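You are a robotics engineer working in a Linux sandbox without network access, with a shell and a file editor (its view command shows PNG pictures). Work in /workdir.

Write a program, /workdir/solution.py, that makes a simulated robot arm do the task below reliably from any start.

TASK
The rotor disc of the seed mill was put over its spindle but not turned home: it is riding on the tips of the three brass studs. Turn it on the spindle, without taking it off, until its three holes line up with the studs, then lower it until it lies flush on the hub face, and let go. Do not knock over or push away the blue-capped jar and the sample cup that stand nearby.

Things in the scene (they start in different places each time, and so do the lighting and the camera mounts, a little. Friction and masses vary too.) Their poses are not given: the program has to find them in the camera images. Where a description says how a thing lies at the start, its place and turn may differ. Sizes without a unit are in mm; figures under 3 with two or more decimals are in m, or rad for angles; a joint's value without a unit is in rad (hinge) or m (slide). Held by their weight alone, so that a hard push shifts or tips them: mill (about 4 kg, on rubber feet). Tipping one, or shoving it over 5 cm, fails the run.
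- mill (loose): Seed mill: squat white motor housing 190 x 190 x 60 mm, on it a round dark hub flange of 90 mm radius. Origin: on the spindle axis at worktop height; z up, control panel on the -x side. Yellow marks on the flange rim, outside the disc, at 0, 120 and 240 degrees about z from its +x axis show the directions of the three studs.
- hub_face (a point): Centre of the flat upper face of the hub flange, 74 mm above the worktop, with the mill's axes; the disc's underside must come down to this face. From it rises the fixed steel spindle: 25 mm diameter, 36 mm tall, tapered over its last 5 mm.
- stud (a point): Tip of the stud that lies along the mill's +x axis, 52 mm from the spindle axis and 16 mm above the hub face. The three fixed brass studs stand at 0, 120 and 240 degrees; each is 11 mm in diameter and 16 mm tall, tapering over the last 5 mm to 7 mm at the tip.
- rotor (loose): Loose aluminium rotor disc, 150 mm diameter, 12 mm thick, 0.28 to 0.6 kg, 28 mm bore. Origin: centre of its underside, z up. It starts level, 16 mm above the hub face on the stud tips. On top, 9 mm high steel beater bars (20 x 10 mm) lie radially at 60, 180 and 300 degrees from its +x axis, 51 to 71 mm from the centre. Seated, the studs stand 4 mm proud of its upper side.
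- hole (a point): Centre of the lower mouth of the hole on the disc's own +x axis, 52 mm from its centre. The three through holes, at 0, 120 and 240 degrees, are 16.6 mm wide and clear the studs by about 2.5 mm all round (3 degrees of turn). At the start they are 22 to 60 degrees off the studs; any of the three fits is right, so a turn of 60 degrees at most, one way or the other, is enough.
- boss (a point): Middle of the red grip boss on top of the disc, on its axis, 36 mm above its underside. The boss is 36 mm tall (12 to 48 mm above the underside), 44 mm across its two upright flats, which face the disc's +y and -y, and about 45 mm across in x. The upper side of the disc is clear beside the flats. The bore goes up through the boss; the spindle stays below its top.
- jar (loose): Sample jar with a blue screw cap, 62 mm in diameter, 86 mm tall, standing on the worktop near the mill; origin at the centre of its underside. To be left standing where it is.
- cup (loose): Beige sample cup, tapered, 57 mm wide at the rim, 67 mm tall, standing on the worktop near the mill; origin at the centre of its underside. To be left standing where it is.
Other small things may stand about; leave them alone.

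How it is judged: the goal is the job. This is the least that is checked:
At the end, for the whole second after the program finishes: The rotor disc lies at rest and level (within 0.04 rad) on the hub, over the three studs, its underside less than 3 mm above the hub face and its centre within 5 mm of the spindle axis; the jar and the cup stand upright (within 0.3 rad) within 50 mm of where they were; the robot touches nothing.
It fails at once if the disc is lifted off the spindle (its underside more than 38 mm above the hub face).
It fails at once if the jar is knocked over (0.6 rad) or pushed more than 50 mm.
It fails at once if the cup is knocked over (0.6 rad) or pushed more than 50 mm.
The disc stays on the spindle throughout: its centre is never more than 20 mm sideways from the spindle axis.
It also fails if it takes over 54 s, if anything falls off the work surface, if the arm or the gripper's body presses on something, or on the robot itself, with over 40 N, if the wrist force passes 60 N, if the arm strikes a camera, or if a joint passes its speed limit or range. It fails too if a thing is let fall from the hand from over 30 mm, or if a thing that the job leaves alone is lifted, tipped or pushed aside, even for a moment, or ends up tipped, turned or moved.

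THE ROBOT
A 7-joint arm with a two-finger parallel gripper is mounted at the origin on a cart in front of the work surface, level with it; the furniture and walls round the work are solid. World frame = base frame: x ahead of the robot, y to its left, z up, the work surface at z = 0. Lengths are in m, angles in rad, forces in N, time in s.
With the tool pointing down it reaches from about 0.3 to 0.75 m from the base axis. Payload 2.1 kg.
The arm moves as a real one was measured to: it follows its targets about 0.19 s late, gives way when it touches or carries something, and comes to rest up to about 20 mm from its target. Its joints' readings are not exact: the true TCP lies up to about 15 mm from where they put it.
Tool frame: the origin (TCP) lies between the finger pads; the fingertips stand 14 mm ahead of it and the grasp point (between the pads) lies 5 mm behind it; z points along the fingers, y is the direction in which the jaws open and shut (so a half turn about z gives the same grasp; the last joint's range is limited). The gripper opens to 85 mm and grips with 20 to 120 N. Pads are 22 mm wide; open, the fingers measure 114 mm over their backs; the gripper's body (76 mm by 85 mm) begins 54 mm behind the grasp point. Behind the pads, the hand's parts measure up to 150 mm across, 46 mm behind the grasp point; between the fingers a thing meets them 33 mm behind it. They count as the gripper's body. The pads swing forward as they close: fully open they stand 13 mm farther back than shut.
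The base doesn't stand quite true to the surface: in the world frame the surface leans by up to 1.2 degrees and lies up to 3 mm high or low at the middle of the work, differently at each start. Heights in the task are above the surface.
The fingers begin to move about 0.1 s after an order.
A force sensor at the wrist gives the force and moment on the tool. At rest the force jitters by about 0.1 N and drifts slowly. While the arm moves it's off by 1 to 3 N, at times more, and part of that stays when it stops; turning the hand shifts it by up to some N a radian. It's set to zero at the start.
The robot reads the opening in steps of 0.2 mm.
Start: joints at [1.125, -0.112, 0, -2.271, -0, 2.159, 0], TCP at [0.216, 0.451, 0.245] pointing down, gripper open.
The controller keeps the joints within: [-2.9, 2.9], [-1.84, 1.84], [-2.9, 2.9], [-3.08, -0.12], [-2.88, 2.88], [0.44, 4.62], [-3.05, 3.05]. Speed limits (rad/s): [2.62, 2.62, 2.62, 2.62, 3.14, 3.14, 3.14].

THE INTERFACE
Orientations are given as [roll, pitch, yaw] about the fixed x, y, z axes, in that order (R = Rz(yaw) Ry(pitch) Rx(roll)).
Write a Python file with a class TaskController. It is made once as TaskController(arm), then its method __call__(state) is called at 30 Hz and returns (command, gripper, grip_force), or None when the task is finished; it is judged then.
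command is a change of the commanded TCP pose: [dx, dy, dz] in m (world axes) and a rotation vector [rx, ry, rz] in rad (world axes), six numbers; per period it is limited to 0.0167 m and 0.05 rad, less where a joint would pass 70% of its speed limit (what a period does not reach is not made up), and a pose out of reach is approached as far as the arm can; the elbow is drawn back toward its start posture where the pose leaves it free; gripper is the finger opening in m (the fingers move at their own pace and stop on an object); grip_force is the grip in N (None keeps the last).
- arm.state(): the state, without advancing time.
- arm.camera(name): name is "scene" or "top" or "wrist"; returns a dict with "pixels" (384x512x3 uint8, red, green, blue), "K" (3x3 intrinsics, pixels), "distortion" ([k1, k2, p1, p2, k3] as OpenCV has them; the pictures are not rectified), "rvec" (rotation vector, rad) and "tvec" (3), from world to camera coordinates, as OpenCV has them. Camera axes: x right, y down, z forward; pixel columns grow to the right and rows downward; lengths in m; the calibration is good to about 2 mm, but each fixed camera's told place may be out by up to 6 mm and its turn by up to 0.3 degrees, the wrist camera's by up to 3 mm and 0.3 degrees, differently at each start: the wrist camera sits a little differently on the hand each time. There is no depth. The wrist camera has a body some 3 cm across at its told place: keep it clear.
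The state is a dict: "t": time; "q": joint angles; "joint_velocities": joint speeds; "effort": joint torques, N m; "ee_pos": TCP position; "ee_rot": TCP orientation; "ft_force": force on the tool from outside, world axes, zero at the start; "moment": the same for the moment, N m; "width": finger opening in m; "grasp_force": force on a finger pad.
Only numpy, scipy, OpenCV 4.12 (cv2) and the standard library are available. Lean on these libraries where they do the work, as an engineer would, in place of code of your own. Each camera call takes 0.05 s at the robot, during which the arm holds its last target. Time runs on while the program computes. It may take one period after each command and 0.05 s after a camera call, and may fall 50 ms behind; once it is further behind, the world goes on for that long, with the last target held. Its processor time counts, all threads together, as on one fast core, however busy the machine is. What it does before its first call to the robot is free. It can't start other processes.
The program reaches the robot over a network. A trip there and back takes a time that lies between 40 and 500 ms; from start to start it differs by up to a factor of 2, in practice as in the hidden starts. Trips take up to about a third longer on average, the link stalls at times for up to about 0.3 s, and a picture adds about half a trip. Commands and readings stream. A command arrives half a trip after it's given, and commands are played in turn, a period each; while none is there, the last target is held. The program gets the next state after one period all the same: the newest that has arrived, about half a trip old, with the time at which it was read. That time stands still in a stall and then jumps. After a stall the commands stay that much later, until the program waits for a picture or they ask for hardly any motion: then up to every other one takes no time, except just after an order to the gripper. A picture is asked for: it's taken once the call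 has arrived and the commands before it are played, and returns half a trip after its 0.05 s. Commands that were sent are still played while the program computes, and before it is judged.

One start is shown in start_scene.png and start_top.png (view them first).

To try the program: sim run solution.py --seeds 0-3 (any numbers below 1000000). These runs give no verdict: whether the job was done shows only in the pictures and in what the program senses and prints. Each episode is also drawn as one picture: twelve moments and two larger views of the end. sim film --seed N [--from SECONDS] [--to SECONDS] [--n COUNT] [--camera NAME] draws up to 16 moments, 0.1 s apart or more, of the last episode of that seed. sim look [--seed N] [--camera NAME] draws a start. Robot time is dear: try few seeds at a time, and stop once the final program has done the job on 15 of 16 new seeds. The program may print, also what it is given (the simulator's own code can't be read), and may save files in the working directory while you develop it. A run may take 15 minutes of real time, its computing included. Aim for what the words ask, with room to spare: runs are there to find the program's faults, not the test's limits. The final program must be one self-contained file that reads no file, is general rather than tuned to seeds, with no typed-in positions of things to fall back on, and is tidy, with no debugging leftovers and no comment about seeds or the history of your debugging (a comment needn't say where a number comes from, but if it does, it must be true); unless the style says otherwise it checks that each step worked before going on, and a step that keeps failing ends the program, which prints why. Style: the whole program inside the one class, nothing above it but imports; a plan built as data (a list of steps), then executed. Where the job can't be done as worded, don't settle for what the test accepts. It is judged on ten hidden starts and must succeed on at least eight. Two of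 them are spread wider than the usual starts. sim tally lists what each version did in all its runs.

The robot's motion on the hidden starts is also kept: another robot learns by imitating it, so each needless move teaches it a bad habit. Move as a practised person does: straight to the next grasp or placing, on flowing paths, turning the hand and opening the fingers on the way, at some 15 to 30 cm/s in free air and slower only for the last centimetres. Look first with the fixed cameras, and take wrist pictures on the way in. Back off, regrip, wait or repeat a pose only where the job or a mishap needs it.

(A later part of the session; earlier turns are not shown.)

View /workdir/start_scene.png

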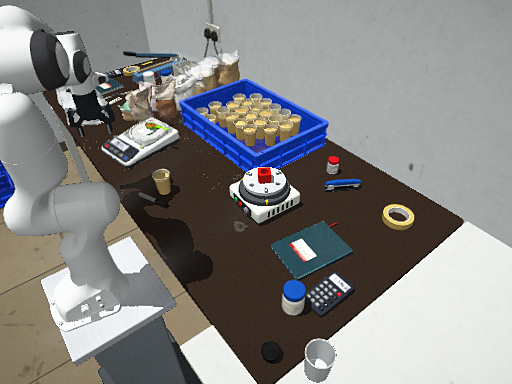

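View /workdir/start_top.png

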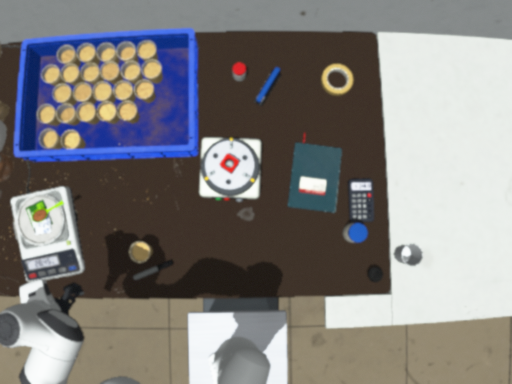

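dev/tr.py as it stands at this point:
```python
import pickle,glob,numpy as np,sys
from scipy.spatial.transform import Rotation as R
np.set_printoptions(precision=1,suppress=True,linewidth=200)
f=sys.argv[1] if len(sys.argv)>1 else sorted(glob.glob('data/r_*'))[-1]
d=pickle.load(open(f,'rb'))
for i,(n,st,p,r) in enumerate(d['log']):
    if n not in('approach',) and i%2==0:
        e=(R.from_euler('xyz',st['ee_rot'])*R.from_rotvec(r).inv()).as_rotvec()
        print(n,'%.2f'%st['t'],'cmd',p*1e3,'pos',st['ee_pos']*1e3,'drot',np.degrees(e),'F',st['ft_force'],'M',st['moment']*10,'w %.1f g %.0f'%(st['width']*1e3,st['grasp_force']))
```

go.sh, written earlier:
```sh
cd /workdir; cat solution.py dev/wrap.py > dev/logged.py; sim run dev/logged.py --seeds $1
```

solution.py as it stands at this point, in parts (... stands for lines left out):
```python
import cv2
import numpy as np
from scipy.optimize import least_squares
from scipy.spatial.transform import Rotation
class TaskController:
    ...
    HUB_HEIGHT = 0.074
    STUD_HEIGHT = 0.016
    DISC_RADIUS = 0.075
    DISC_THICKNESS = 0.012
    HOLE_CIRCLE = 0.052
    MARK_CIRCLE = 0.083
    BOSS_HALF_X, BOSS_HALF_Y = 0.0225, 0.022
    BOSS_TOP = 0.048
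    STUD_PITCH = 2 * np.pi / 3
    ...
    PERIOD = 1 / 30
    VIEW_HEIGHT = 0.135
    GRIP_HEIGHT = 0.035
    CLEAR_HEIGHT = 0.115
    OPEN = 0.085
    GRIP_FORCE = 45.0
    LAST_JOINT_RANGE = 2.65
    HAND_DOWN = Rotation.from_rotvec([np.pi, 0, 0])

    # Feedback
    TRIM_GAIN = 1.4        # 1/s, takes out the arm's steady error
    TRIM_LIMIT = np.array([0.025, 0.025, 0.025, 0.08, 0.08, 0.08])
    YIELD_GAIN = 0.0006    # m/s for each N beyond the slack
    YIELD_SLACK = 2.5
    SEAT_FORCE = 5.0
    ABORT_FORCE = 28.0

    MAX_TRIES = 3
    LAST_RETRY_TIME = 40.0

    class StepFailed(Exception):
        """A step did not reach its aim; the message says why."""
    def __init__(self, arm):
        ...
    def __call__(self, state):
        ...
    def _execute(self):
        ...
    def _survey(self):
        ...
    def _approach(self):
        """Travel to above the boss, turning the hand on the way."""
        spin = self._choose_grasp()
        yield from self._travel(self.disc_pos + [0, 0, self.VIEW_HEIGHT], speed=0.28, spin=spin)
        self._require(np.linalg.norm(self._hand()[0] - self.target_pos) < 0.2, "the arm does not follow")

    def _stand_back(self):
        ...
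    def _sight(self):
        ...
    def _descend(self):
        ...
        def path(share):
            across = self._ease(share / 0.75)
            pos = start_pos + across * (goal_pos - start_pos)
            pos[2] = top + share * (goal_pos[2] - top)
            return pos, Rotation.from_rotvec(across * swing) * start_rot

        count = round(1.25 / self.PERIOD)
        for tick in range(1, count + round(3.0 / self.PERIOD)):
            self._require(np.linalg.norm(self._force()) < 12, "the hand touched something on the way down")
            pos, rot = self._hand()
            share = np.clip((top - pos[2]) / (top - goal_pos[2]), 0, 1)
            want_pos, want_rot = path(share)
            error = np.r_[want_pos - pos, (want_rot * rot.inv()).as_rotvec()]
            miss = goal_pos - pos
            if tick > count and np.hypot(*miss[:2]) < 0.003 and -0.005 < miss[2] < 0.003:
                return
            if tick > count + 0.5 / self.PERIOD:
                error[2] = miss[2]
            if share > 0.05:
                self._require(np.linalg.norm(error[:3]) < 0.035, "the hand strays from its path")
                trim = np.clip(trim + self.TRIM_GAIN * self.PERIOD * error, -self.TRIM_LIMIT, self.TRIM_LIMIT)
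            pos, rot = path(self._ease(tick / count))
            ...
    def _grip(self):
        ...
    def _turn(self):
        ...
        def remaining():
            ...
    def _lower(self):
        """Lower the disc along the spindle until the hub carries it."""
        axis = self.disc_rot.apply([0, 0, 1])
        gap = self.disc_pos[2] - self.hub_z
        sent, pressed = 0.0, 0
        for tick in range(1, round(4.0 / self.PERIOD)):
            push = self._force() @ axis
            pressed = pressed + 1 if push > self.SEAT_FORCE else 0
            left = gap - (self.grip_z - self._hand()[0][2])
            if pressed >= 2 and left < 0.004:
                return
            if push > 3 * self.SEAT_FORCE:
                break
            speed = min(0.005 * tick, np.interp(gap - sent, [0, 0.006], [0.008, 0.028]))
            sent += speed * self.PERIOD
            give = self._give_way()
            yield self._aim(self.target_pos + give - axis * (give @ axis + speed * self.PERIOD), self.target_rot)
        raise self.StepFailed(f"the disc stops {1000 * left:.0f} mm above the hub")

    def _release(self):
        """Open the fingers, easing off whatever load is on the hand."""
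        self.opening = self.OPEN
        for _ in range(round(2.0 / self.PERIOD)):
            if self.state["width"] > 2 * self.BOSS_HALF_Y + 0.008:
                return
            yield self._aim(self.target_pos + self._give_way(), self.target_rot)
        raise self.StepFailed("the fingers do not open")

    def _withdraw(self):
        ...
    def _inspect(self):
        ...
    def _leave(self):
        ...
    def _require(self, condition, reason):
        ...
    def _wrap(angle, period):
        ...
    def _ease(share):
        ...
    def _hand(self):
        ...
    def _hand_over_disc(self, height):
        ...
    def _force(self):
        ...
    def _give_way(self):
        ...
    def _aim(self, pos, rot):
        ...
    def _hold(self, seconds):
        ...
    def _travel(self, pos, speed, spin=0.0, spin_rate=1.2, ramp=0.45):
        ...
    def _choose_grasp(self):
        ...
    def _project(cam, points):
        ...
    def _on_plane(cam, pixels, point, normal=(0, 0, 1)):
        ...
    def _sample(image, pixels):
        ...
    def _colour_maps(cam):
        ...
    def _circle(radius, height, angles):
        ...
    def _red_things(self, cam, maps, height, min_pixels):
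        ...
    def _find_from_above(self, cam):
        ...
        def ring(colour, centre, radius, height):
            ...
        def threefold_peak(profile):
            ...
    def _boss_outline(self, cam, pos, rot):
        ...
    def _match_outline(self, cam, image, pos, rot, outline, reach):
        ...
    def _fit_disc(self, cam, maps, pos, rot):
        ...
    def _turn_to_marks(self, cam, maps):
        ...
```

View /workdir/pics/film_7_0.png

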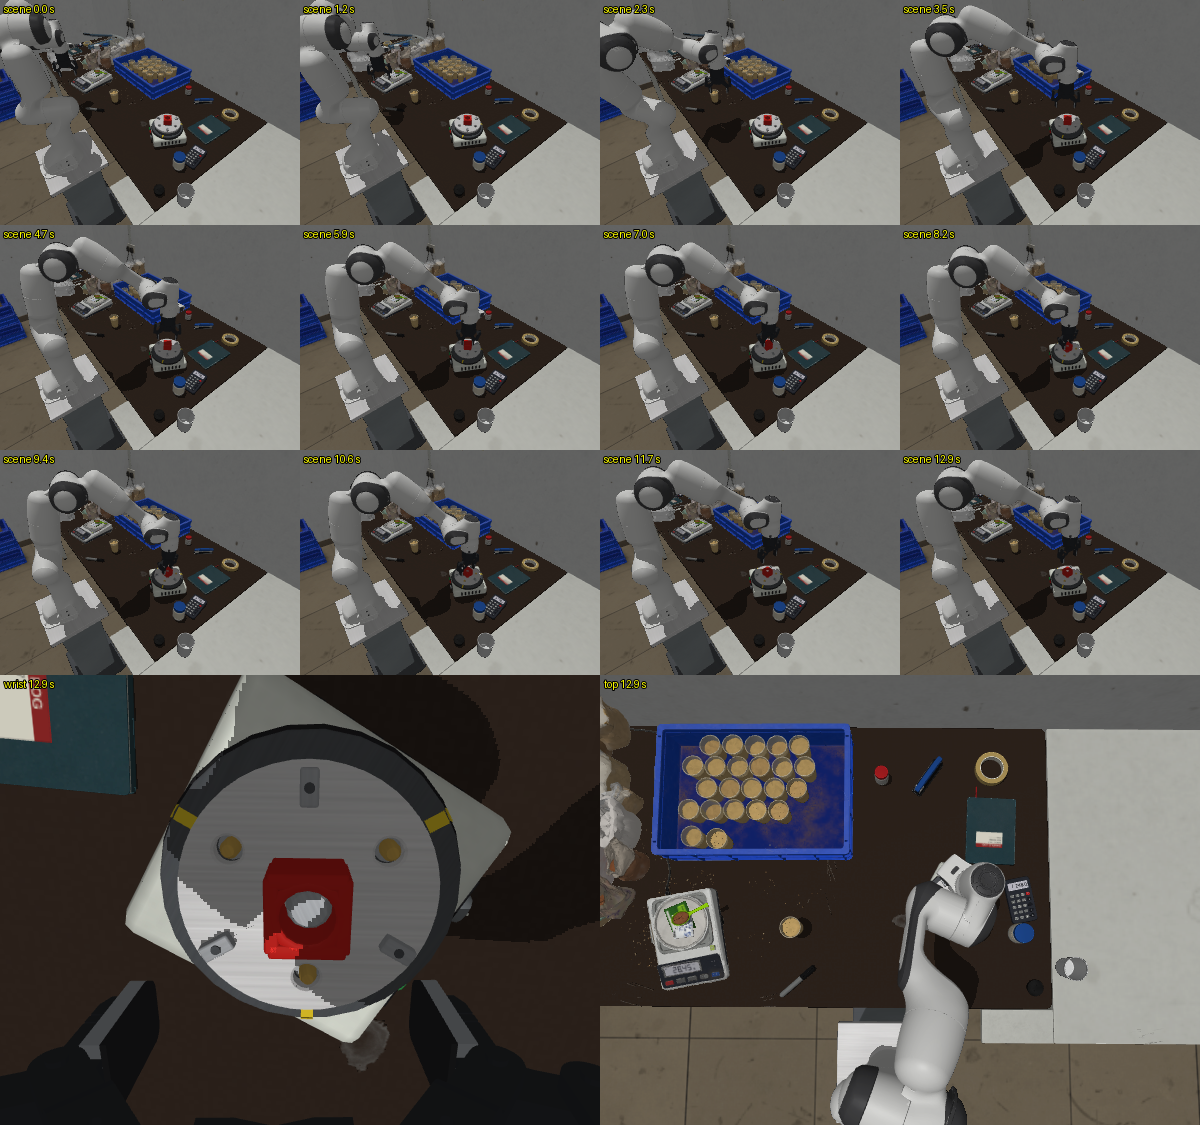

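```bash
cd /workdir; python3 - <<'E'
s=open('solution.py').read()
def rep(a,b):
    global s
    assert s.count(a)==1,a
    s=s.replace(a,b)
rep("YIELD_GAIN = 0.0006 ","YIELD_GAIN = 0.0015 ")
rep("    SEAT_FORCE = 5.0\n","    SEAT_FORCE = 2.5       # rise of the upward force that tells of contact with the hub\n    JAM_FORCE = 12.0\n")
rep('''        sent, pressed = 0.0, 0
        for tick in range(1, round(4.0 / self.PERIOD)):
            push = self._force() @ axis
            pressed = pressed + 1 if push > self.SEAT_FORCE else 0
            left = gap - (self.grip_z - self._hand()[0][2])
            if pressed >= 2 and left < 0.004:
                return
            if push > 3 * self.SEAT_FORCE:
                break
            speed = min(0.005 * tick, np.interp(gap - sent, [0, 0.006], [0.008, 0.028]))
''','''        sent, pressed, hanging = 0.0, 0, np.inf
        for tick in range(1, round(4.0 / self.PERIOD)):
            push = self._force() @ axis
            hanging = min(hanging, push)
            left = gap - (self.grip_z - self._hand()[0][2])
            pressed = pressed + 1 if push > hanging + self.SEAT_FORCE and left < 0.003 else 0
            if pressed >= 3:
                self.overtravel = max(self._hand()[0][2] - self.target_pos[2], 0)
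                return
            if push > self.JAM_FORCE and left > 0.003:
                break
            speed = min(0.006 * tick, np.interp(gap - sent, [0, 0.006], [0.010, 0.030]))
'''.replace("                self.overtravel = max(self._hand()[0][2] - self.target_pos[2], 0)\n",""))
rep('''        """Open the fingers, easing off whatever load is on the hand."""
        self.opening = self.OPEN
        for _ in range(round(2.0 / self.PERIOD)):
            if self.state["width"] > 2 * self.BOSS_HALF_Y + 0.008:
                return
            yield self._aim(self.target_pos + self._give_way(), self.target_rot)
''','''        """Open the fingers, taking back the downward press so that the freed hand does not sink."""
        self.opening = self.OPEN
        level = self._hand()[0][2]
        for _ in range(round(2.0 / self.PERIOD)):
            if self.state["width"] > 2 * self.BOSS_HALF_Y + 0.004:
                return
            rise = np.clip(level - self.target_pos[2], 0, 0.05 * self.PERIOD)
            yield self._aim(self.target_pos + [0, 0, rise], self.target_rot)
''')
rep('''        """Travel to above the boss, turning the hand on the way."""
        spin = self._choose_grasp()
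        yield from self._travel(self.disc_pos + [0, 0, self.VIEW_HEIGHT], speed=0.28, spin=spin)
''','''        """Travel to where the descent begins, a little short of the boss, turning the hand on the way."""
        above = self.disc_pos + [0, 0, self.VIEW_HEIGHT]
        heading = (above - self.target_pos) / np.linalg.norm(above - self.target_pos)
        yield from self._travel(above - 0.03 * heading, speed=0.28, spin=self._choose_grasp())
''')
rep("path(self._ease(tick / count))","path(self._ease((tick / count) ** 0.8))")
rep("            across = self._ease(share / 0.75)\n","            across = 1 - (1 - min(share / 0.75, 1)) ** 2\n")
open('solution.py','w').write(s)
E
bash dev/go.sh 1-4; python3 dev/tr.py
```

```text
seed 1: ran (10.91 s)
  peaks (forces smoothed over 0.04 s; joint_speed as a share of its limit): {'wrist_N': 15.62, 'joint_speed': 0.32}
  printed:
    survey   0.00-0.00 disc [531.9 -26.3  90. ] rpy [ 0.   0.  78.9] turn -53.18 gap 90.0
    sight    2.63-2.98 disc [550.2 -36.   96.3] rpy [-1.   0.2 79.4] turn -53.24 gap 16.0
    descend  2.98-4.52 err [ 1.8 -2.2  2. ] rot [-0.4  0.6  0. ] Fmax 1.6 F [0.4 0.4 0.1] w 85.1
    grip     4.52-5.18 err [ 1.9 -1.8  1.7] rot [ 0.4  0.9 -0. ] Fmax 23.6 F [-4.8  0.3  4.7] w 43.1
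    turn     5.18-6.92 err [ 1.7 -0.4 -2. ] rot [  0.5   0.4 -51.1] Fmax 8.2 F [-0.8 -0.3 -5. ] w 43.1
    lower    6.92-7.78 err [  1.5   0.3 -14. ] rot [  0.5   0.3 -52.3] Fmax 5.1 F [-2.8 -0.7  0.9] w 43.1
    sight    9.08-9.43 disc [550.5 -38.7  79.2] rpy [-0.9 -0.5 27.1] turn -0.85 gap -1.1
    The disc is seated on the hub.
    /workdir/data/r_1799215455353.pkl
seed 2: ran (11.39 s)
  peaks (forces smoothed over 0.04 s; joint_speed as a share of its limit): {'wrist_N': 8.12, 'joint_speed': 0.22}
  printed:
    survey   0.00-0.00 disc [ 445.1 -189.4   90. ] rpy [0.  0.  3.6] turn -27.03 gap 90.0
    sight    3.04-3.48 disc [ 453.9 -194.4   93. ] rpy [-0.  -1.4  4. ] turn -27.14 gap 16.0
    descend  3.48-5.11 err [-1.3 -2.6  2. ] rot [-0.2  0.8  0. ] Fmax 1.6 F [ 0.3 -0.  -0.6] w 85.1
    grip     5.11-5.81 err [0.5 0.1 1.8] rot [-0.   0.1  0.1] Fmax 3.2 F [-1.1  0.5  1.5] w 43.3
    turn     5.81-7.17 err [-0.6  1.3 -3.4] rot [  0.7   0.4 -24.8] Fmax 5.5 F [ 0.8 -0.8 -5.4] w 43.3
    lower    7.17-8.04 err [  0.2   1.4 -14.2] rot [  0.7   0.5 -26. ] Fmax 10.0 F [-1.9  0.7 -0.4] w 43.3
    sight    9.44-9.87 disc [ 454.1 -195.4   76.1] rpy [  0.5  -1.6 -22.1] turn -0.77 gap -0.9
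    The disc is seated on the hub.
    /workdir/data/r_1799215458802.pkl
seed 3: ran (10.93 s)
  peaks (forces smoothed over 0.04 s; joint_speed as a share of its limit): {'wrist_N': 7.14, 'joint_speed': 0.26}
  printed:
    survey   0.00-0.00 disc [434.5 -89.1  90. ] rpy [ 0.   0.  39.5] turn -34.75 gap 90.0
    sight    2.68-3.08 disc [445.8 -86.8  93.2] rpy [-2.  -2.1 39.9] turn -34.85 gap 16.0
    descend  3.08-4.64 err [ 0.5 -2.7  4. ] rot [-0.2  0.8 -0. ] Fmax 1.7 F [ 0.1  1.1 -0.2] w 85.1
    grip     4.64-5.34 err [1.  0.3 3.2] rot [-0.1  0.3  0.1] Fmax 6.0 F [-0.1  0.8  0.5] w 43.1
    turn     5.34-6.81 err [-0.4 -0.5 -1.8] rot [  1.1   0.3 -32.3] Fmax 5.0 F [ 1.6  0.7 -4.6] w 43.1
    lower    6.81-7.67 err [ -0.3  -0.5 -12.5] rot [  1.1   0.3 -33.6] Fmax 7.2 F [-0.6  0.6  1.5] w 43.1
    sight    9.04-9.43 disc [444.8 -88.   76.2] rpy [-0.7 -2.6  6. ] turn -0.76 gap -1.0
    The disc is seated on the hub.
    /workdir/data/r_1799215456544.pkl
seed 4: ran (13.08 s)
  peaks (forces smoothed over 0.04 s; joint_speed as a share of its limit): {'wrist_N': 7.48, 'joint_speed': 0.26}
  printed:
    survey   0.00-0.00 disc [ 589.9 -126.8   90. ] rpy [ 0.   0.  11.3] turn -35.61 gap 90.0
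    sight    3.08-3.50 disc [ 606.6 -132.6   97.1] rpy [-1.2 -0.5 12.4] turn -35.73 gap 16.0
    descend  3.50-5.43 err [-1.3 -2.6  2.9] rot [-0.   0.4 -0.1] Fmax 1.6 F [-0.7  0.4 -0.1] w 85.1
    grip     5.43-6.33 err [ 6.4 -0.1  3. ] rot [ 1.1 -0.6 -0.1] Fmax 4.6 F [-2.1 -0.6  4.1] w 43.3
    turn     6.33-8.03 err [ 5.4  3.6 -0. ] rot [  1.3  -0.8 -33.2] Fmax 7.2 F [-0.3 -0.7 -3.6] w 43.3
    lower    8.03-9.13 err [  5.5   3.4 -12.5] rot [  0.8  -0.7 -34.5] Fmax 6.1 F [-3.1 -0.5  1.2] w 43.3
    sight    10.93-11.56 disc [ 607.2 -133.4   79.8] rpy [ -0.8  -1.3 -21.8] turn -1.48 gap -1.4
    The disc is seated on the hub.
    /workdir/data/r_1799215463953.pkl
seed 1 drawn, picture: /workdir/pics/film_11_1.png
seed 2 drawn, picture: /workdir/pics/film_11_2.png
seed 3 drawn, picture: /workdir/pics/film_11_3.png
seed 4 drawn, picture: /workdir/pics/film_11_4.png
4 run
sight 3.08 cmd [ 573.5 -101.7  225.7] pos [532.  -56.4 229.3] drot [-0.1 -0.8  3.6] F [ 0.2  0.2 -0.3] M [-0.1 -0.2 -0.1] w 85.1 g 0
descend 3.53 cmd [ 575.4 -103.4  223.7] pos [ 567.7 -103.1  221.8] drot [-0.9 -0.4 -0.4] F [ 0.3  0.5 -0. ] M [ 0.1 -0.4 -0.1] w 85.1 g 0
descend 3.60 cmd [ 579.  -106.7  219.8] pos [ 568.5 -101.9  221.8] drot [-0.8 -0.3 -0.4] F [ 0.7  0.8 -0. ] M [ 0.4 -0.3 -0. ] w 85.1 g 0
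descend 3.67 cmd [ 583.3 -110.8  214.6] pos [ 568.8 -100.9  222. ] drot [-0.7 -0.1 -0.5] F [ 0.1  0.7 -0.3] M [ 0.5 -0.4 -0. ] w 85.1 g 0
descend 3.73 cmd [ 587.9 -115.1  208.6] pos [ 569.1 -100.5  222.3] drot [-0.5  0.1 -0.6] F [0.3 0.4 0.4] M [ 0.6 -0.3 -0.1] w 85.1 g 0
descend 3.80 cmd [ 592.4 -119.3  202. ] pos [ 569.2 -100.4  222.6] drot [-0.4  0.3 -0.7] F [-0.   0.4  0.1] M [ 0.4 -0.1 -0.1] w 85.1 g 0
descend 3.87 cmd [ 596.5 -123.   195. ] pos [ 569.3 -100.4  222.6] drot [-0.2  0.4 -0.8] F [-0.   0.6  0.2] M [ 0.5 -0.2  0.1] w 85.1 g 0
descend 3.93 cmd [ 599.9 -126.2  187.8] pos [ 569.6 -101.   222.3] drot [-0.1  0.5 -1. ] F [-0.1  0.7  0.4] M [ 0.7 -0.2  0.1] w 85.1 g 0
descend 3.97 cmd [ 602.5 -128.7  180.7] pos [ 569.9 -101.6  221.8] drot [-0.   0.7 -1.1] F [-0.2  0.4  0.1] M [ 0.7 -0.1 -0. ] w 85.1 g 0
descend 3.97 cmd [ 604.4 -130.4  173.8] pos [ 569.9 -101.6  221.8] drot [ 0.   0.7 -1.2] F [-0.2  0.4  0.1] M [ 0.7 -0.1 -0. ] w 85.1 g 0
descend 3.97 cmd [ 605.6 -131.5  167.1] pos [ 569.9 -101.6  221.8] drot [ 0.1  0.8 -1.2] F [-0.2  0.4  0.1] M [ 0.7 -0.1 -0. ] w 85.1 g 0
descend 4.20 cmd [ 606.4 -131.9  160.9] pos [ 577.  -112.5  209.6] drot [ 0.   1.  -1.1] F [ 0.6 -0.3  0. ] M [ 0.2 -0.6  0.1] w 85.1 g 0
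descend 4.26 cmd [ 607.3 -131.9  155.3] pos [ 579.2 -115.8  204.6] drot [-0.1  1.1 -1.1] F [ 0.4 -0.2 -1.1] M [-0.  -0.7  0.1] w 85.1 g 0
descend 4.33 cmd [ 608.2 -131.9  150.2] pos [ 581.1 -118.7  199.3] drot [-0.3  1.4 -1.2] F [ 0.5  0.1 -1. ] M [ 0.  -0.6 -0.1] w 85.1 g 0
descend 4.39 cmd [ 609.3 -131.9  145.9] pos [ 582.2 -119.8  196.5] drot [-0.5  1.6 -1.2] F [-0.1  0.2 -0.6] M [ 0.3 -0.3 -0.1] w 85.1 g 0
descend 4.47 cmd [ 610.3 -132.   142.3] pos [ 584.5 -120.5  193.8] drot [-0.6  1.6 -1.2] F [-0.2  0.7  0.1] M [ 0.5 -0.3  0. ] w 85.1 g 0
descend 4.53 cmd [ 611.2 -132.2  139.5] pos [ 587.1 -121.4  190.8] drot [-0.7  1.4 -1.1] F [0.4 0.8 0.1] M [ 0.6 -0.4  0. ] w 85.1 g 0
descend 4.60 cmd [ 612.1 -132.4  137.5] pos [ 589.5 -122.9  186.3] drot [-0.8  1.3 -1. ] F [0.1 0.6 0.1] M [ 0.6 -0.4 -0. ] w 85.1 g 0
descend 4.67 cmd [ 613.  -132.6  136.3] pos [ 591.5 -124.9  180.5] drot [-0.9  1.3 -1. ] F [0.6 0.8 0.1] M [ 0.5 -0.4 -0. ] w 85.1 g 0
descend 4.73 cmd [ 613.9 -132.9  135.9] pos [ 593.  -126.7  173.6] drot [-1.   1.3 -1. ] F [ 0.9 -0.2  0.4] M [ 0.3 -0.4 -0. ] w 85.1 g 0
descend 4.80 cmd [ 615.  -133.2  135.9] pos [ 594.1 -128.1  166.3] drot [-1.1  1.4 -1. ] F [ 0.5 -0.3  0.7] M [ 0.1 -0.4  0. ] w 85.1 g 0
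descend 4.87 cmd [ 616.  -133.5  135.9] pos [ 595.1 -128.8  159.3] drot [-1.1  1.6 -1. ] F [0.8 1.1 0.7] M [ 0.4 -0.4 -0.1] w 85.1 g 0
descend 4.93 cmd [ 616.9 -133.7  135.9] pos [ 596.1 -129.   153. ] drot [-1.2  1.6 -1. ] F [-0.3  0.4 -0.1] M [ 0.5 -0.2  0. ] w 85.1 g 0
descend 5.00 cmd [ 617.8 -134.   135.9] pos [ 597.2 -129.   147.6] drot [-1.2  1.7 -1. ] F [ 0.2  0.7 -0.2] M [ 0.4 -0.3 -0. ] w 85.1 g 0
descend 5.06 cmd [ 618.6 -134.3  135.9] pos [ 598.2 -128.9  143.7] drot [-1.2  1.7 -1. ] F [-0.1  1.  -0.7] M [ 0.4 -0.3 -0. ] w 85.1 g 0
descend 5.13 cmd [ 619.2 -134.6  135.9] pos [ 599.4 -128.8  139.8] drot [-1.2  1.8 -0.9] F [ 0.2  0.9 -0.3] M [ 0.4 -0.2  0.1] w 85.1 g 0
descend 5.20 cmd [ 619.8 -134.9  135.9] pos [ 600.5 -128.9  137.3] drot [-1.2  1.8 -0.9] F [ 0.2  0.3 -0.4] M [ 0.3 -0.2  0. ] w 85.1 g 0
descend 5.27 cmd [ 620.2 -135.2  135.7] pos [ 601.5 -129.1  135.7] drot [-1.1  1.8 -0.9] F [0.4 0.1 0. ] M [ 0.4 -0.2 -0.1] w 85.1 g 0
descend 5.33 cmd [ 620.6 -135.4  135.4] pos [ 602.6 -129.3  135. ] drot [-1.1  1.7 -0.8] F [ 0.3  0.2 -0.1] M [ 0.3 -0.1 -0. ] w 85.1 g 0
descend 5.40 cmd [ 620.8 -135.7  135.2] pos [ 603.7 -129.6  134.8] drot [-1.   1.7 -0.8] F [-0.   0.6 -0.2] M [ 0.5 -0.2  0. ] w 85.1 g 0
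grip 5.47 cmd [ 620.8 -135.7  135.2] pos [ 604.8 -129.8  135.1] drot [-0.9  1.6 -0.8] F [-0.   0.4 -0. ] M [ 0.3 -0.2  0.1] w 85.1 g 0
grip 5.53 cmd [ 620.8 -135.7  135.2] pos [ 605.9 -130.   135.5] drot [-0.8  1.5 -0.8] F [ 0.2  0.3 -0.4] M [ 0.2 -0.1  0. ] w 85.1 g 0
grip 5.60 cmd [ 620.8 -135.7  135.2] pos [ 606.9 -130.2  135.9] drot [-0.7  1.4 -0.8] F [ 0.2  0.7 -0. ] M [ 0.4 -0.1 -0.1] w 85.1 g 0
grip 5.66 cmd [ 620.8 -135.7  135.2] pos [ 607.7 -130.4  136.1] drot [-0.6  1.3 -0.7] F [-0.   0.8 -0.1] M [ 0.2 -0.1 -0. ] w 85.1 g 0
grip 5.72 cmd [ 620.8 -135.7  135.2] pos [ 608.5 -130.5  136.2] drot [-0.5  1.2 -0.7] F [0.2 0.3 0.3] M [ 0.2 -0.2 -0.1] w 85.1 g 0
grip 5.80 cmd [ 620.8 -135.7  135.2] pos [ 609.3 -130.7  136.2] drot [-0.4  1.1 -0.7] F [0.1 0.4 0.1] M [ 0.2 -0.1  0.1] w 85.1 g 0
grip 5.87 cmd [ 620.8 -135.7  135.2] pos [ 609.9 -130.8  136.1] drot [-0.3  1.  -0.7] F [ 0.2  0.2 -0.1] M [ 0.2 -0.2  0. ] w 85.1 g 0
grip 5.93 cmd [ 620.8 -135.7  135.2] pos [ 610.4 -130.9  135.8] drot [-0.2  0.9 -0.7] F [-0.1  0.3  0.1] M [ 0.2 -0.   0. ] w 85.1 g 0
grip 6.00 cmd [ 620.8 -135.7  135.2] pos [ 610.8 -130.9  135.5] drot [-0.1  0.9 -0.8] F [ 0.1  0.2 -0.1] M [ 0.1 -0.1 -0.1] w 80.5 g 0
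grip 6.07 cmd [ 620.8 -135.7  135.2] pos [ 611.  -130.9  135.2] drot [-0.   0.9 -0.8] F [ 0.2  0.4 -0.2] M [ 0.1  0.  -0.1] w 71.6 g 0
grip 6.12 cmd [ 620.8 -135.7  135.2] pos [ 611.2 -130.7  135. ] drot [ 0.1  0.8 -0.8] F [ 0.1  0.2 -0.3] M [-0.   0.1 -0. ] w 63.4 g 0
grip 6.20 cmd [ 620.8 -135.7  135.2] pos [ 611.3 -130.5  134.9] drot [ 0.2  0.8 -0.8] F [ 0.3  0.5 -0.1] M [ 0.1 -0.   0. ] w 52.3 g 0
grip 6.27 cmd [ 620.8 -135.7  135.2] pos [ 611.8 -130.5  135.1] drot [ 0.2  0.7 -0.8] F [-0.9  1.  -0.1] M [ 2.1  2.4 -0.6] w 43.3 g 47
turn 6.33 cmd [ 620.8 -135.7  135.3] pos [ 612.3 -130.5  135.2] drot [ 0.3  0.7 -0.7] F [-1.6 -0.3  3.9] M [-4.2  4.4 -0.2] w 43.3 g 47
turn 6.40 cmd [ 620.8 -135.7  135.3] pos [ 612.4 -130.6  135.3] drot [ 0.3  0.7 -0.2] F [-1.2 -0.3  2.1] M [-2.3  3.6  0.1] w 43.3 g 47
turn 6.47 cmd [ 620.8 -135.7  135.3] pos [ 612.5 -130.6  135.3] drot [0.4 0.7 0.9] F [-1.5  0.1  2.3] M [-1.5  4.6 -0.2] w 43.3 g 47
turn 6.53 cmd [ 620.8 -135.7  135.3] pos [ 612.6 -130.6  135.3] drot [0.4 0.7 2.6] F [-2.   0.3  3.1] M [-1.2  6.4 -0.4] w 43.3 g 47
turn 6.60 cmd [ 620.8 -135.7  135.5] pos [ 612.7 -130.7  135.3] drot [0.4 0.7 4.7] F [-2.5  0.6  3.8] M [-1.1  7.9 -0.4] w 43.3 g 47
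turn 6.67 cmd [ 620.7 -135.7  135.6] pos [ 612.7 -130.8  135.3] drot [0.4 0.7 7.3] F [-2.8  0.4  4.2] M [-0.9  8.7 -0.6] w 43.3 g 47
turn 6.73 cmd [ 620.6 -135.7  135.8] pos [ 612.8 -130.8  135.3] drot [ 0.4  0.8 10.1] F [-3.1  0.8  4.6] M [-0.9  9.7 -0.5] w 43.3 g 47
turn 6.80 cmd [ 620.5 -135.7  136.1] pos [ 612.8 -130.8  135.2] drot [ 0.4  0.8 13.2] F [-3.6  0.9  5.2] M [-0.5 11.1 -0.4] w 43.3 g 47
turn 6.87 cmd [ 620.3 -135.7  136.4] pos [ 612.8 -130.9  135.2] drot [ 0.3  0.8 16.4] F [-3.9  0.8  5.5] M [-0.2 12.  -0.6] w 43.3 g 47
turn 6.92 cmd [ 620.1 -135.7  136.8] pos [ 612.8 -130.9  135.2] drot [ 0.3  0.9 19.7] F [-3.6  0.9  5.5] M [-0.4 11.7 -0.8] w 43.3 g 47
turn 7.00 cmd [ 620.  -135.7  137. ] pos [ 612.8 -131.   135.3] drot [ 0.4  0.9 22.7] F [-3.3  0.7  5.1] M [-0.7 10.6  0.9] w 43.3 g 47
turn 7.07 cmd [ 619.9 -135.7  137.3] pos [ 612.8 -131.2  135.3] drot [ 0.4  0.9 25.1] F [-2.8  0.3  4.2] M [-1.3  8.3  0.8] w 43.3 g 47
turn 7.13 cmd [ 619.9 -135.7  137.3] pos [ 612.8 -131.5  135.3] drot [ 0.4  1.  26.7] F [-1.2 -0.1  2.5] M [-2.6  5.4  0.9] w 43.3 g 47
turn 7.20 cmd [ 619.9 -135.7  137.3] pos [ 612.8 -131.6  135.3] drot [ 0.4  1.  27.3] F [-0.9 -0.3  1.8] M [-3.2  3.5  0.7] w 43.3 g 47
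turn 7.27 cmd [ 619.9 -135.7  137.3] pos [ 612.8 -131.7  135.4] drot [ 0.4  1.  27.2] F [-0.8 -0.4  1.9] M [-4.6  3.2  0.7] w 43.3 g 47
turn 7.33 cmd [ 619.9 -135.7  137.3] pos [ 612.8 -131.8  135.4] drot [ 0.4  1.  26.1] F [-0.6 -0.4  1.7] M [-4.6  3.7  0.6] w 43.3 g 47
turn 7.40 cmd [ 619.9 -135.7  137.3] pos [ 612.8 -132.   135.4] drot [ 0.5  1.  24.2] F [-1.4 -1.   1.4] M [-5.5  3.9  0.9] w 43.3 g 47
turn 7.47 cmd [ 619.9 -135.7  137.3] pos [ 612.8 -132.4  135.4] drot [ 0.5  1.  21.6] F [-0.6 -0.6  0.1] M [-5.   2.5  0.6] w 43.3 g 47
turn 7.53 cmd [ 619.9 -135.7  137.3] pos [ 612.8 -132.8  135.5] drot [ 0.6  1.  18.5] F [-0.4 -0.6 -0.7] M [-4.4  1.8  0.5] w 43.3 g 47
turn 7.60 cmd [ 619.9 -135.7  137.3] pos [ 612.8 -133.2  135.5] drot [ 0.7  1.  15.5] F [-0.4 -0.4 -0.4] M [-3.9  1.6  0.4] w 43.3 g 47
turn 7.67 cmd [ 619.9 -135.7  137.3] pos [ 612.8 -133.5  135.5] drot [ 0.8  0.9 12.5] F [-0.4 -0.2 -1. ] M [-4.2  1.8  0.4] w 43.3 g 47
turn 7.73 cmd [ 619.9 -135.7  137.3] pos [ 612.7 -133.8  135.5] drot [0.8 0.9 9.7] F [-0.8 -1.1 -0.9] M [-4.8  2.   0.4] w 43.3 g 47
turn 7.80 cmd [ 619.9 -135.7  137.3] pos [ 612.6 -134.1  135.4] drot [0.8 0.9 7.3] F [-0.6 -1.  -1.4] M [-4.9  2.6  0.5] w 43.3 g 47
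turn 7.87 cmd [ 619.9 -135.7  137.3] pos [ 612.5 -134.2  135.3] drot [0.8 1.  5.1] F [-0.7 -0.5 -1.4] M [-4.1  3.5  0.5] w 43.3 g 47
turn 7.93 cmd [ 619.9 -135.7  137.3] pos [ 612.3 -134.2  134.4] drot [0.8 1.  3.4] F [-0.6 -0.4 -3.5] M [-5.   1.7  0.1] w 43.3 g 46
turn 8.00 cmd [ 619.9 -135.7  137.1] pos [ 612.2 -134.3  133. ] drot [0.8 1.1 2.2] F [-0.2 -0.2 -4. ] M [-4.3  0.1  0. ] w 43.3 g 46
lower 8.07 cmd [ 619.9 -135.7  136.5] pos [ 612.2 -134.4  131.5] drot [0.7 1.1 1.4] F [-0.1 -1.  -4.4] M [-3.2 -0.   0. ] w 43.3 g 46
lower 8.13 cmd [ 619.9 -135.7  135.1] pos [ 612.1 -134.4  130.2] drot [0.7 1.2 1. ] F [ 0.1 -0.5 -4.5] M [-2.5 -0.5  0. ] w 43.3 g 46
lower 8.20 cmd [ 619.9 -135.7  133.1] pos [ 612.1 -134.5  129.4] drot [0.7 1.2 0.7] F [ 0.4 -0.2 -4.4] M [-1.6 -0.6 -0.1] w 43.3 g 46
lower 8.27 cmd [ 620.  -135.8  131.1] pos [ 612.1 -134.5  129. ] drot [0.7 1.2 0.6] F [ 0.2  0.1 -4.2] M [-2.  -0.5  0.1] w 43.3 g 46
lower 8.33 cmd [ 620.  -135.8  129.1] pos [ 612.1 -134.4  128.9] drot [0.6 1.2 0.5] F [ 0.   0.1 -4.1] M [-2.4 -0.2  0. ] w 43.3 g 46
lower 8.40 cmd [ 620.  -135.8  127.1] pos [ 612.1 -134.4  129. ] drot [0.6 1.2 0.5] F [-0.  -0.2 -4.3] M [-2.9 -0.3 -0. ] w 43.3 g 46
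lower 8.46 cmd [ 620.  -135.9  125.2] pos [ 612.1 -134.3  128.9] drot [0.5 1.3 0.4] F [-0.1 -0.4 -4.3] M [-3.1 -0.1  0.1] w 43.3 g 46
lower 8.53 cmd [ 620.  -135.9  123.8] pos [ 612.1 -134.2  128.9] drot [0.4 1.3 0.4] F [-0.1 -0.7 -4.5] M [-3.6 -0.3  0. ] w 43.3 g 46
lower 8.60 cmd [ 620.1 -135.9  122.6] pos [ 612.1 -134.2  128.9] drot [0.4 1.3 0.4] F [-0.1 -1.  -4.4] M [-4.   0.2  0.1] w 43.3 g 46
lower 8.67 cmd [ 620.1 -135.9  121.6] pos [ 612.2 -134.2  128.8] drot [0.3 1.3 0.5] F [-0.1 -1.  -3.8] M [-4.1  0.7  0.2] w 43.3 g 46
lower 8.73 cmd [ 620.1 -135.9  120.9] pos [ 612.2 -134.2  128.5] drot [0.3 1.3 0.5] F [-0.3 -1.  -3.8] M [-4.   1.1  0.1] w 43.3 g 46
lower 8.80 cmd [ 620.1 -135.9  120.2] pos [ 612.3 -134.2  127.6] drot [0.3 1.3 0.5] F [-0.2 -0.8 -3.5] M [-3.7  1.3  0.2] w 43.3 g 46
lower 8.87 cmd [ 620.1 -135.9  119.6] pos [ 612.3 -134.2  126.2] drot [0.3 1.3 0.5] F [-0.5 -0.9 -3.7] M [-3.5  1.5  0.1] w 43.3 g 46
lower 8.93 cmd [ 620.1 -136.   118.9] pos [ 612.3 -134.2  124.3] drot [0.3 1.3 0.4] F [-0.2 -0.6 -3.7] M [-3.5  1.2  0. ] w 43.3 g 46
lower 9.00 cmd [ 620.1 -136.   118.2] pos [ 612.3 -134.2  122.1] drot [0.3 1.4 0.4] F [-0.2 -0.8 -4.2] M [-3.4  1.1  0.1] w 43.3 g 46
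lower 9.07 cmd [ 620.1 -136.   117.6] pos [ 612.3 -134.2  119.9] drot [0.3 1.4 0.4] F [-3.1 -0.8  1.2] M [-2.5  4.7  0.7] w 43.3 g 47
release 9.13 cmd [ 620.  -136.   118.9] pos [ 612.4 -134.3  119.8] drot [0.3 1.3 0.4] F [-2.6 -0.2  1. ] M [-0.6  5.3  0.8] w 43.3 g 47
release 9.20 cmd [ 620.  -136.   119.8] pos [ 612.4 -134.4  119.7] drot [0.4 1.3 0.5] F [-3.5 -0.1  2.5] M [-0.9  6.6  0.5] w 43.3 g 47
release 9.27 cmd [ 620.  -136.   119.8] pos [ 612.4 -134.4  119.7] drot [0.4 1.3 0.5] F [-3.6 -0.2  2.9] M [-0.6  6.9  0.6] w 43.3 g 47
release 9.33 cmd [ 620.  -136.   119.8] pos [ 612.4 -134.4  119.6] drot [0.4 1.3 0.5] F [-3.8 -0.2  3.5] M [-0.5  7.3  0.6] w 43.3 g 47
release 9.40 cmd [ 620.  -136.   119.8] pos [ 612.4 -134.5  119.5] drot [0.4 1.3 0.5] F [-4.3 -0.2  4. ] M [-0.4  8.1  0.7] w 43.3 g 47
release 9.47 cmd [ 620.  -136.   119.8] pos [ 612.4 -134.5  119.5] drot [0.4 1.3 0.5] F [-4.6 -0.1  4.7] M [-0.1  8.9  0.7] w 43.3 g 47
release 9.53 cmd [ 620.  -136.   119.8] pos [ 612.4 -134.5  119.5] drot [0.4 1.3 0.5] F [-4.9 -0.   5.4] M [0.2 9.3 0.8] w 43.3 g 47
release 9.60 cmd [ 620.  -136.   119.8] pos [ 612.4 -134.5  119.4] drot [0.4 1.3 0.5] F [-5.1 -0.   5.6] M [0.4 9.6 0.8] w 43.3 g 47
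release 9.67 cmd [ 620.  -136.   119.8] pos [ 612.4 -134.5  119.4] drot [0.4 1.3 0.5] F [-2.8 -0.4  1.9] M [-1.3  5.1  0.8] w 43.8 g 20
withdraw 9.73 cmd [ 620.  -136.   119.8] pos [ 613.5 -134.1  119.4] drot [0.4 1.1 0.5] F [ 0.1 -0.1  0.1] M [ 0.2 -0.4 -0. ] w 52.7 g 0
withdraw 9.80 cmd [ 620.  -136.   120.5] pos [ 614.6 -133.   119.6] drot [0.4 0.9 0.5] F [ 0.5 -0.1  0.5] M [ 0.3 -0.5 -0.1] w 62.5 g 0
withdraw 9.87 cmd [ 620.  -136.   123.2] pos [ 615.3 -131.9  119.7] drot [0.4 0.8 0.5] F [0.1 0.2 0.3] M [ 0.5 -0.4 -0.1] w 71.9 g 0
withdraw 9.93 cmd [ 620.  -136.   128.8] pos [ 615.6 -131.1  119.7] drot [0.4 0.8 0.5] F [0.2 0.4 0.2] M [ 0.4 -0.2 -0.1] w 80.6 g 0
withdraw 10.00 cmd [ 620.  -136.   137.3] pos [ 615.8 -130.8  119.7] drot [0.4 0.8 0.5] F [0.2 0.4 0.1] M [ 0.6 -0.3 -0.1] w 84.9 g 0
withdraw 10.07 cmd [ 620.  -136.   148.5] pos [ 615.9 -130.7  119.7] drot [0.4 0.7 0.5] F [ 0.1  0.4 -0.1] M [ 0.3 -0.3 -0.1] w 85.1 g 0
withdraw 10.13 cmd [ 620.  -136.   161.4] pos [ 615.9 -130.9  119.7] drot [0.4 0.7 0.5] F [ 0.1  0.4 -0. ] M [ 0.4 -0.3 -0.1] w 85.1 g 0
withdraw 10.19 cmd [ 620.  -136.   174.7] pos [ 615.8 -131.1  119.7] drot [0.4 0.7 0.5] F [0.  0.6 0.1] M [ 0.4 -0.3 -0.1] w 85.1 g 0
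withdraw 10.27 cmd [ 620.  -136.   187.3] pos [ 615.8 -131.3  119.6] drot [0.4 0.7 0.5] F [0.  0.5 0. ] M [ 0.2 -0.3 -0.1] w 85.1 g 0
withdraw 10.33 cmd [ 620.  -136.   197.8] pos [ 615.7 -131.4  119.6] drot [0.4 0.7 0.5] F [-0.2  0.3  0.1] M [ 0.3 -0.1 -0.1] w 85.1 g 0
withdraw 10.40 cmd [ 620.  -136.   205.5] pos [ 615.7 -131.5  119.6] drot [0.4 0.8 0.5] F [0.  0.6 0.1] M [ 0.4 -0.1  0. ] w 85.1 g 0
withdraw 10.47 cmd [ 620.  -136.   210.1] pos [ 615.7 -131.6  119.6] drot [0.4 0.8 0.5] F [-0.1  0.3 -0.1] M [ 0.3 -0.1 -0.1] w 85.1 g 0
withdraw 10.53 cmd [ 620.  -136.   212.1] pos [ 616.2 -131.7  120.4] drot [0.4 0.7 0.5] F [-0.3  0.5 -1.2] M [ 0.5  0.1 -0.1] w 85.1 g 0
withdraw 10.60 cmd [ 620.  -136.   212.5] pos [ 618. -132.  124.] drot [0.3 0.3 0.5] F [ 0.1  0.1 -1.5] M [ 0.4  0.  -0.2] w 85.1 g 0
withdraw 10.67 cmd [ 620.  -136.   212.5] pos [ 619.7 -132.3  130.4] drot [0.2 0.1 0.5] F [-0.1  0.1 -0.9] M [ 0.3 -0.1 -0.1] w 85.1 g 0
withdraw 10.73 cmd [ 620.  -136.   212.5] pos [ 621.  -132.4  140.1] drot [ 0.2 -0.1  0.5] F [ 0.2 -0.7 -1.5] M [ 0.4 -0.1 -0. ] w 85.1 g 0
withdraw 10.80 cmd [ 620.  -136.   212.5] pos [ 622.  -132.4  152.6] drot [ 0.2 -0.2  0.5] F [ 0.8 -0.3 -0.7] M [ 0.4 -0.2 -0. ] w 85.1 g 0
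withdraw 10.87 cmd [ 620.  -136.   212.5] pos [ 622.8 -132.4  166.6] drot [ 0.2 -0.3  0.5] F [-0.1  0.4  0. ] M [ 0.5 -0.3  0. ] w 85.1 g 0
sight 10.93 cmd [ 620.  -136.   212.5] pos [ 623.1 -132.3  180.6] drot [ 0.2 -0.4  0.5] F [0.8 0.8 0.3] M [ 0.4 -0.2 -0.1] w 85.1 g 0
```

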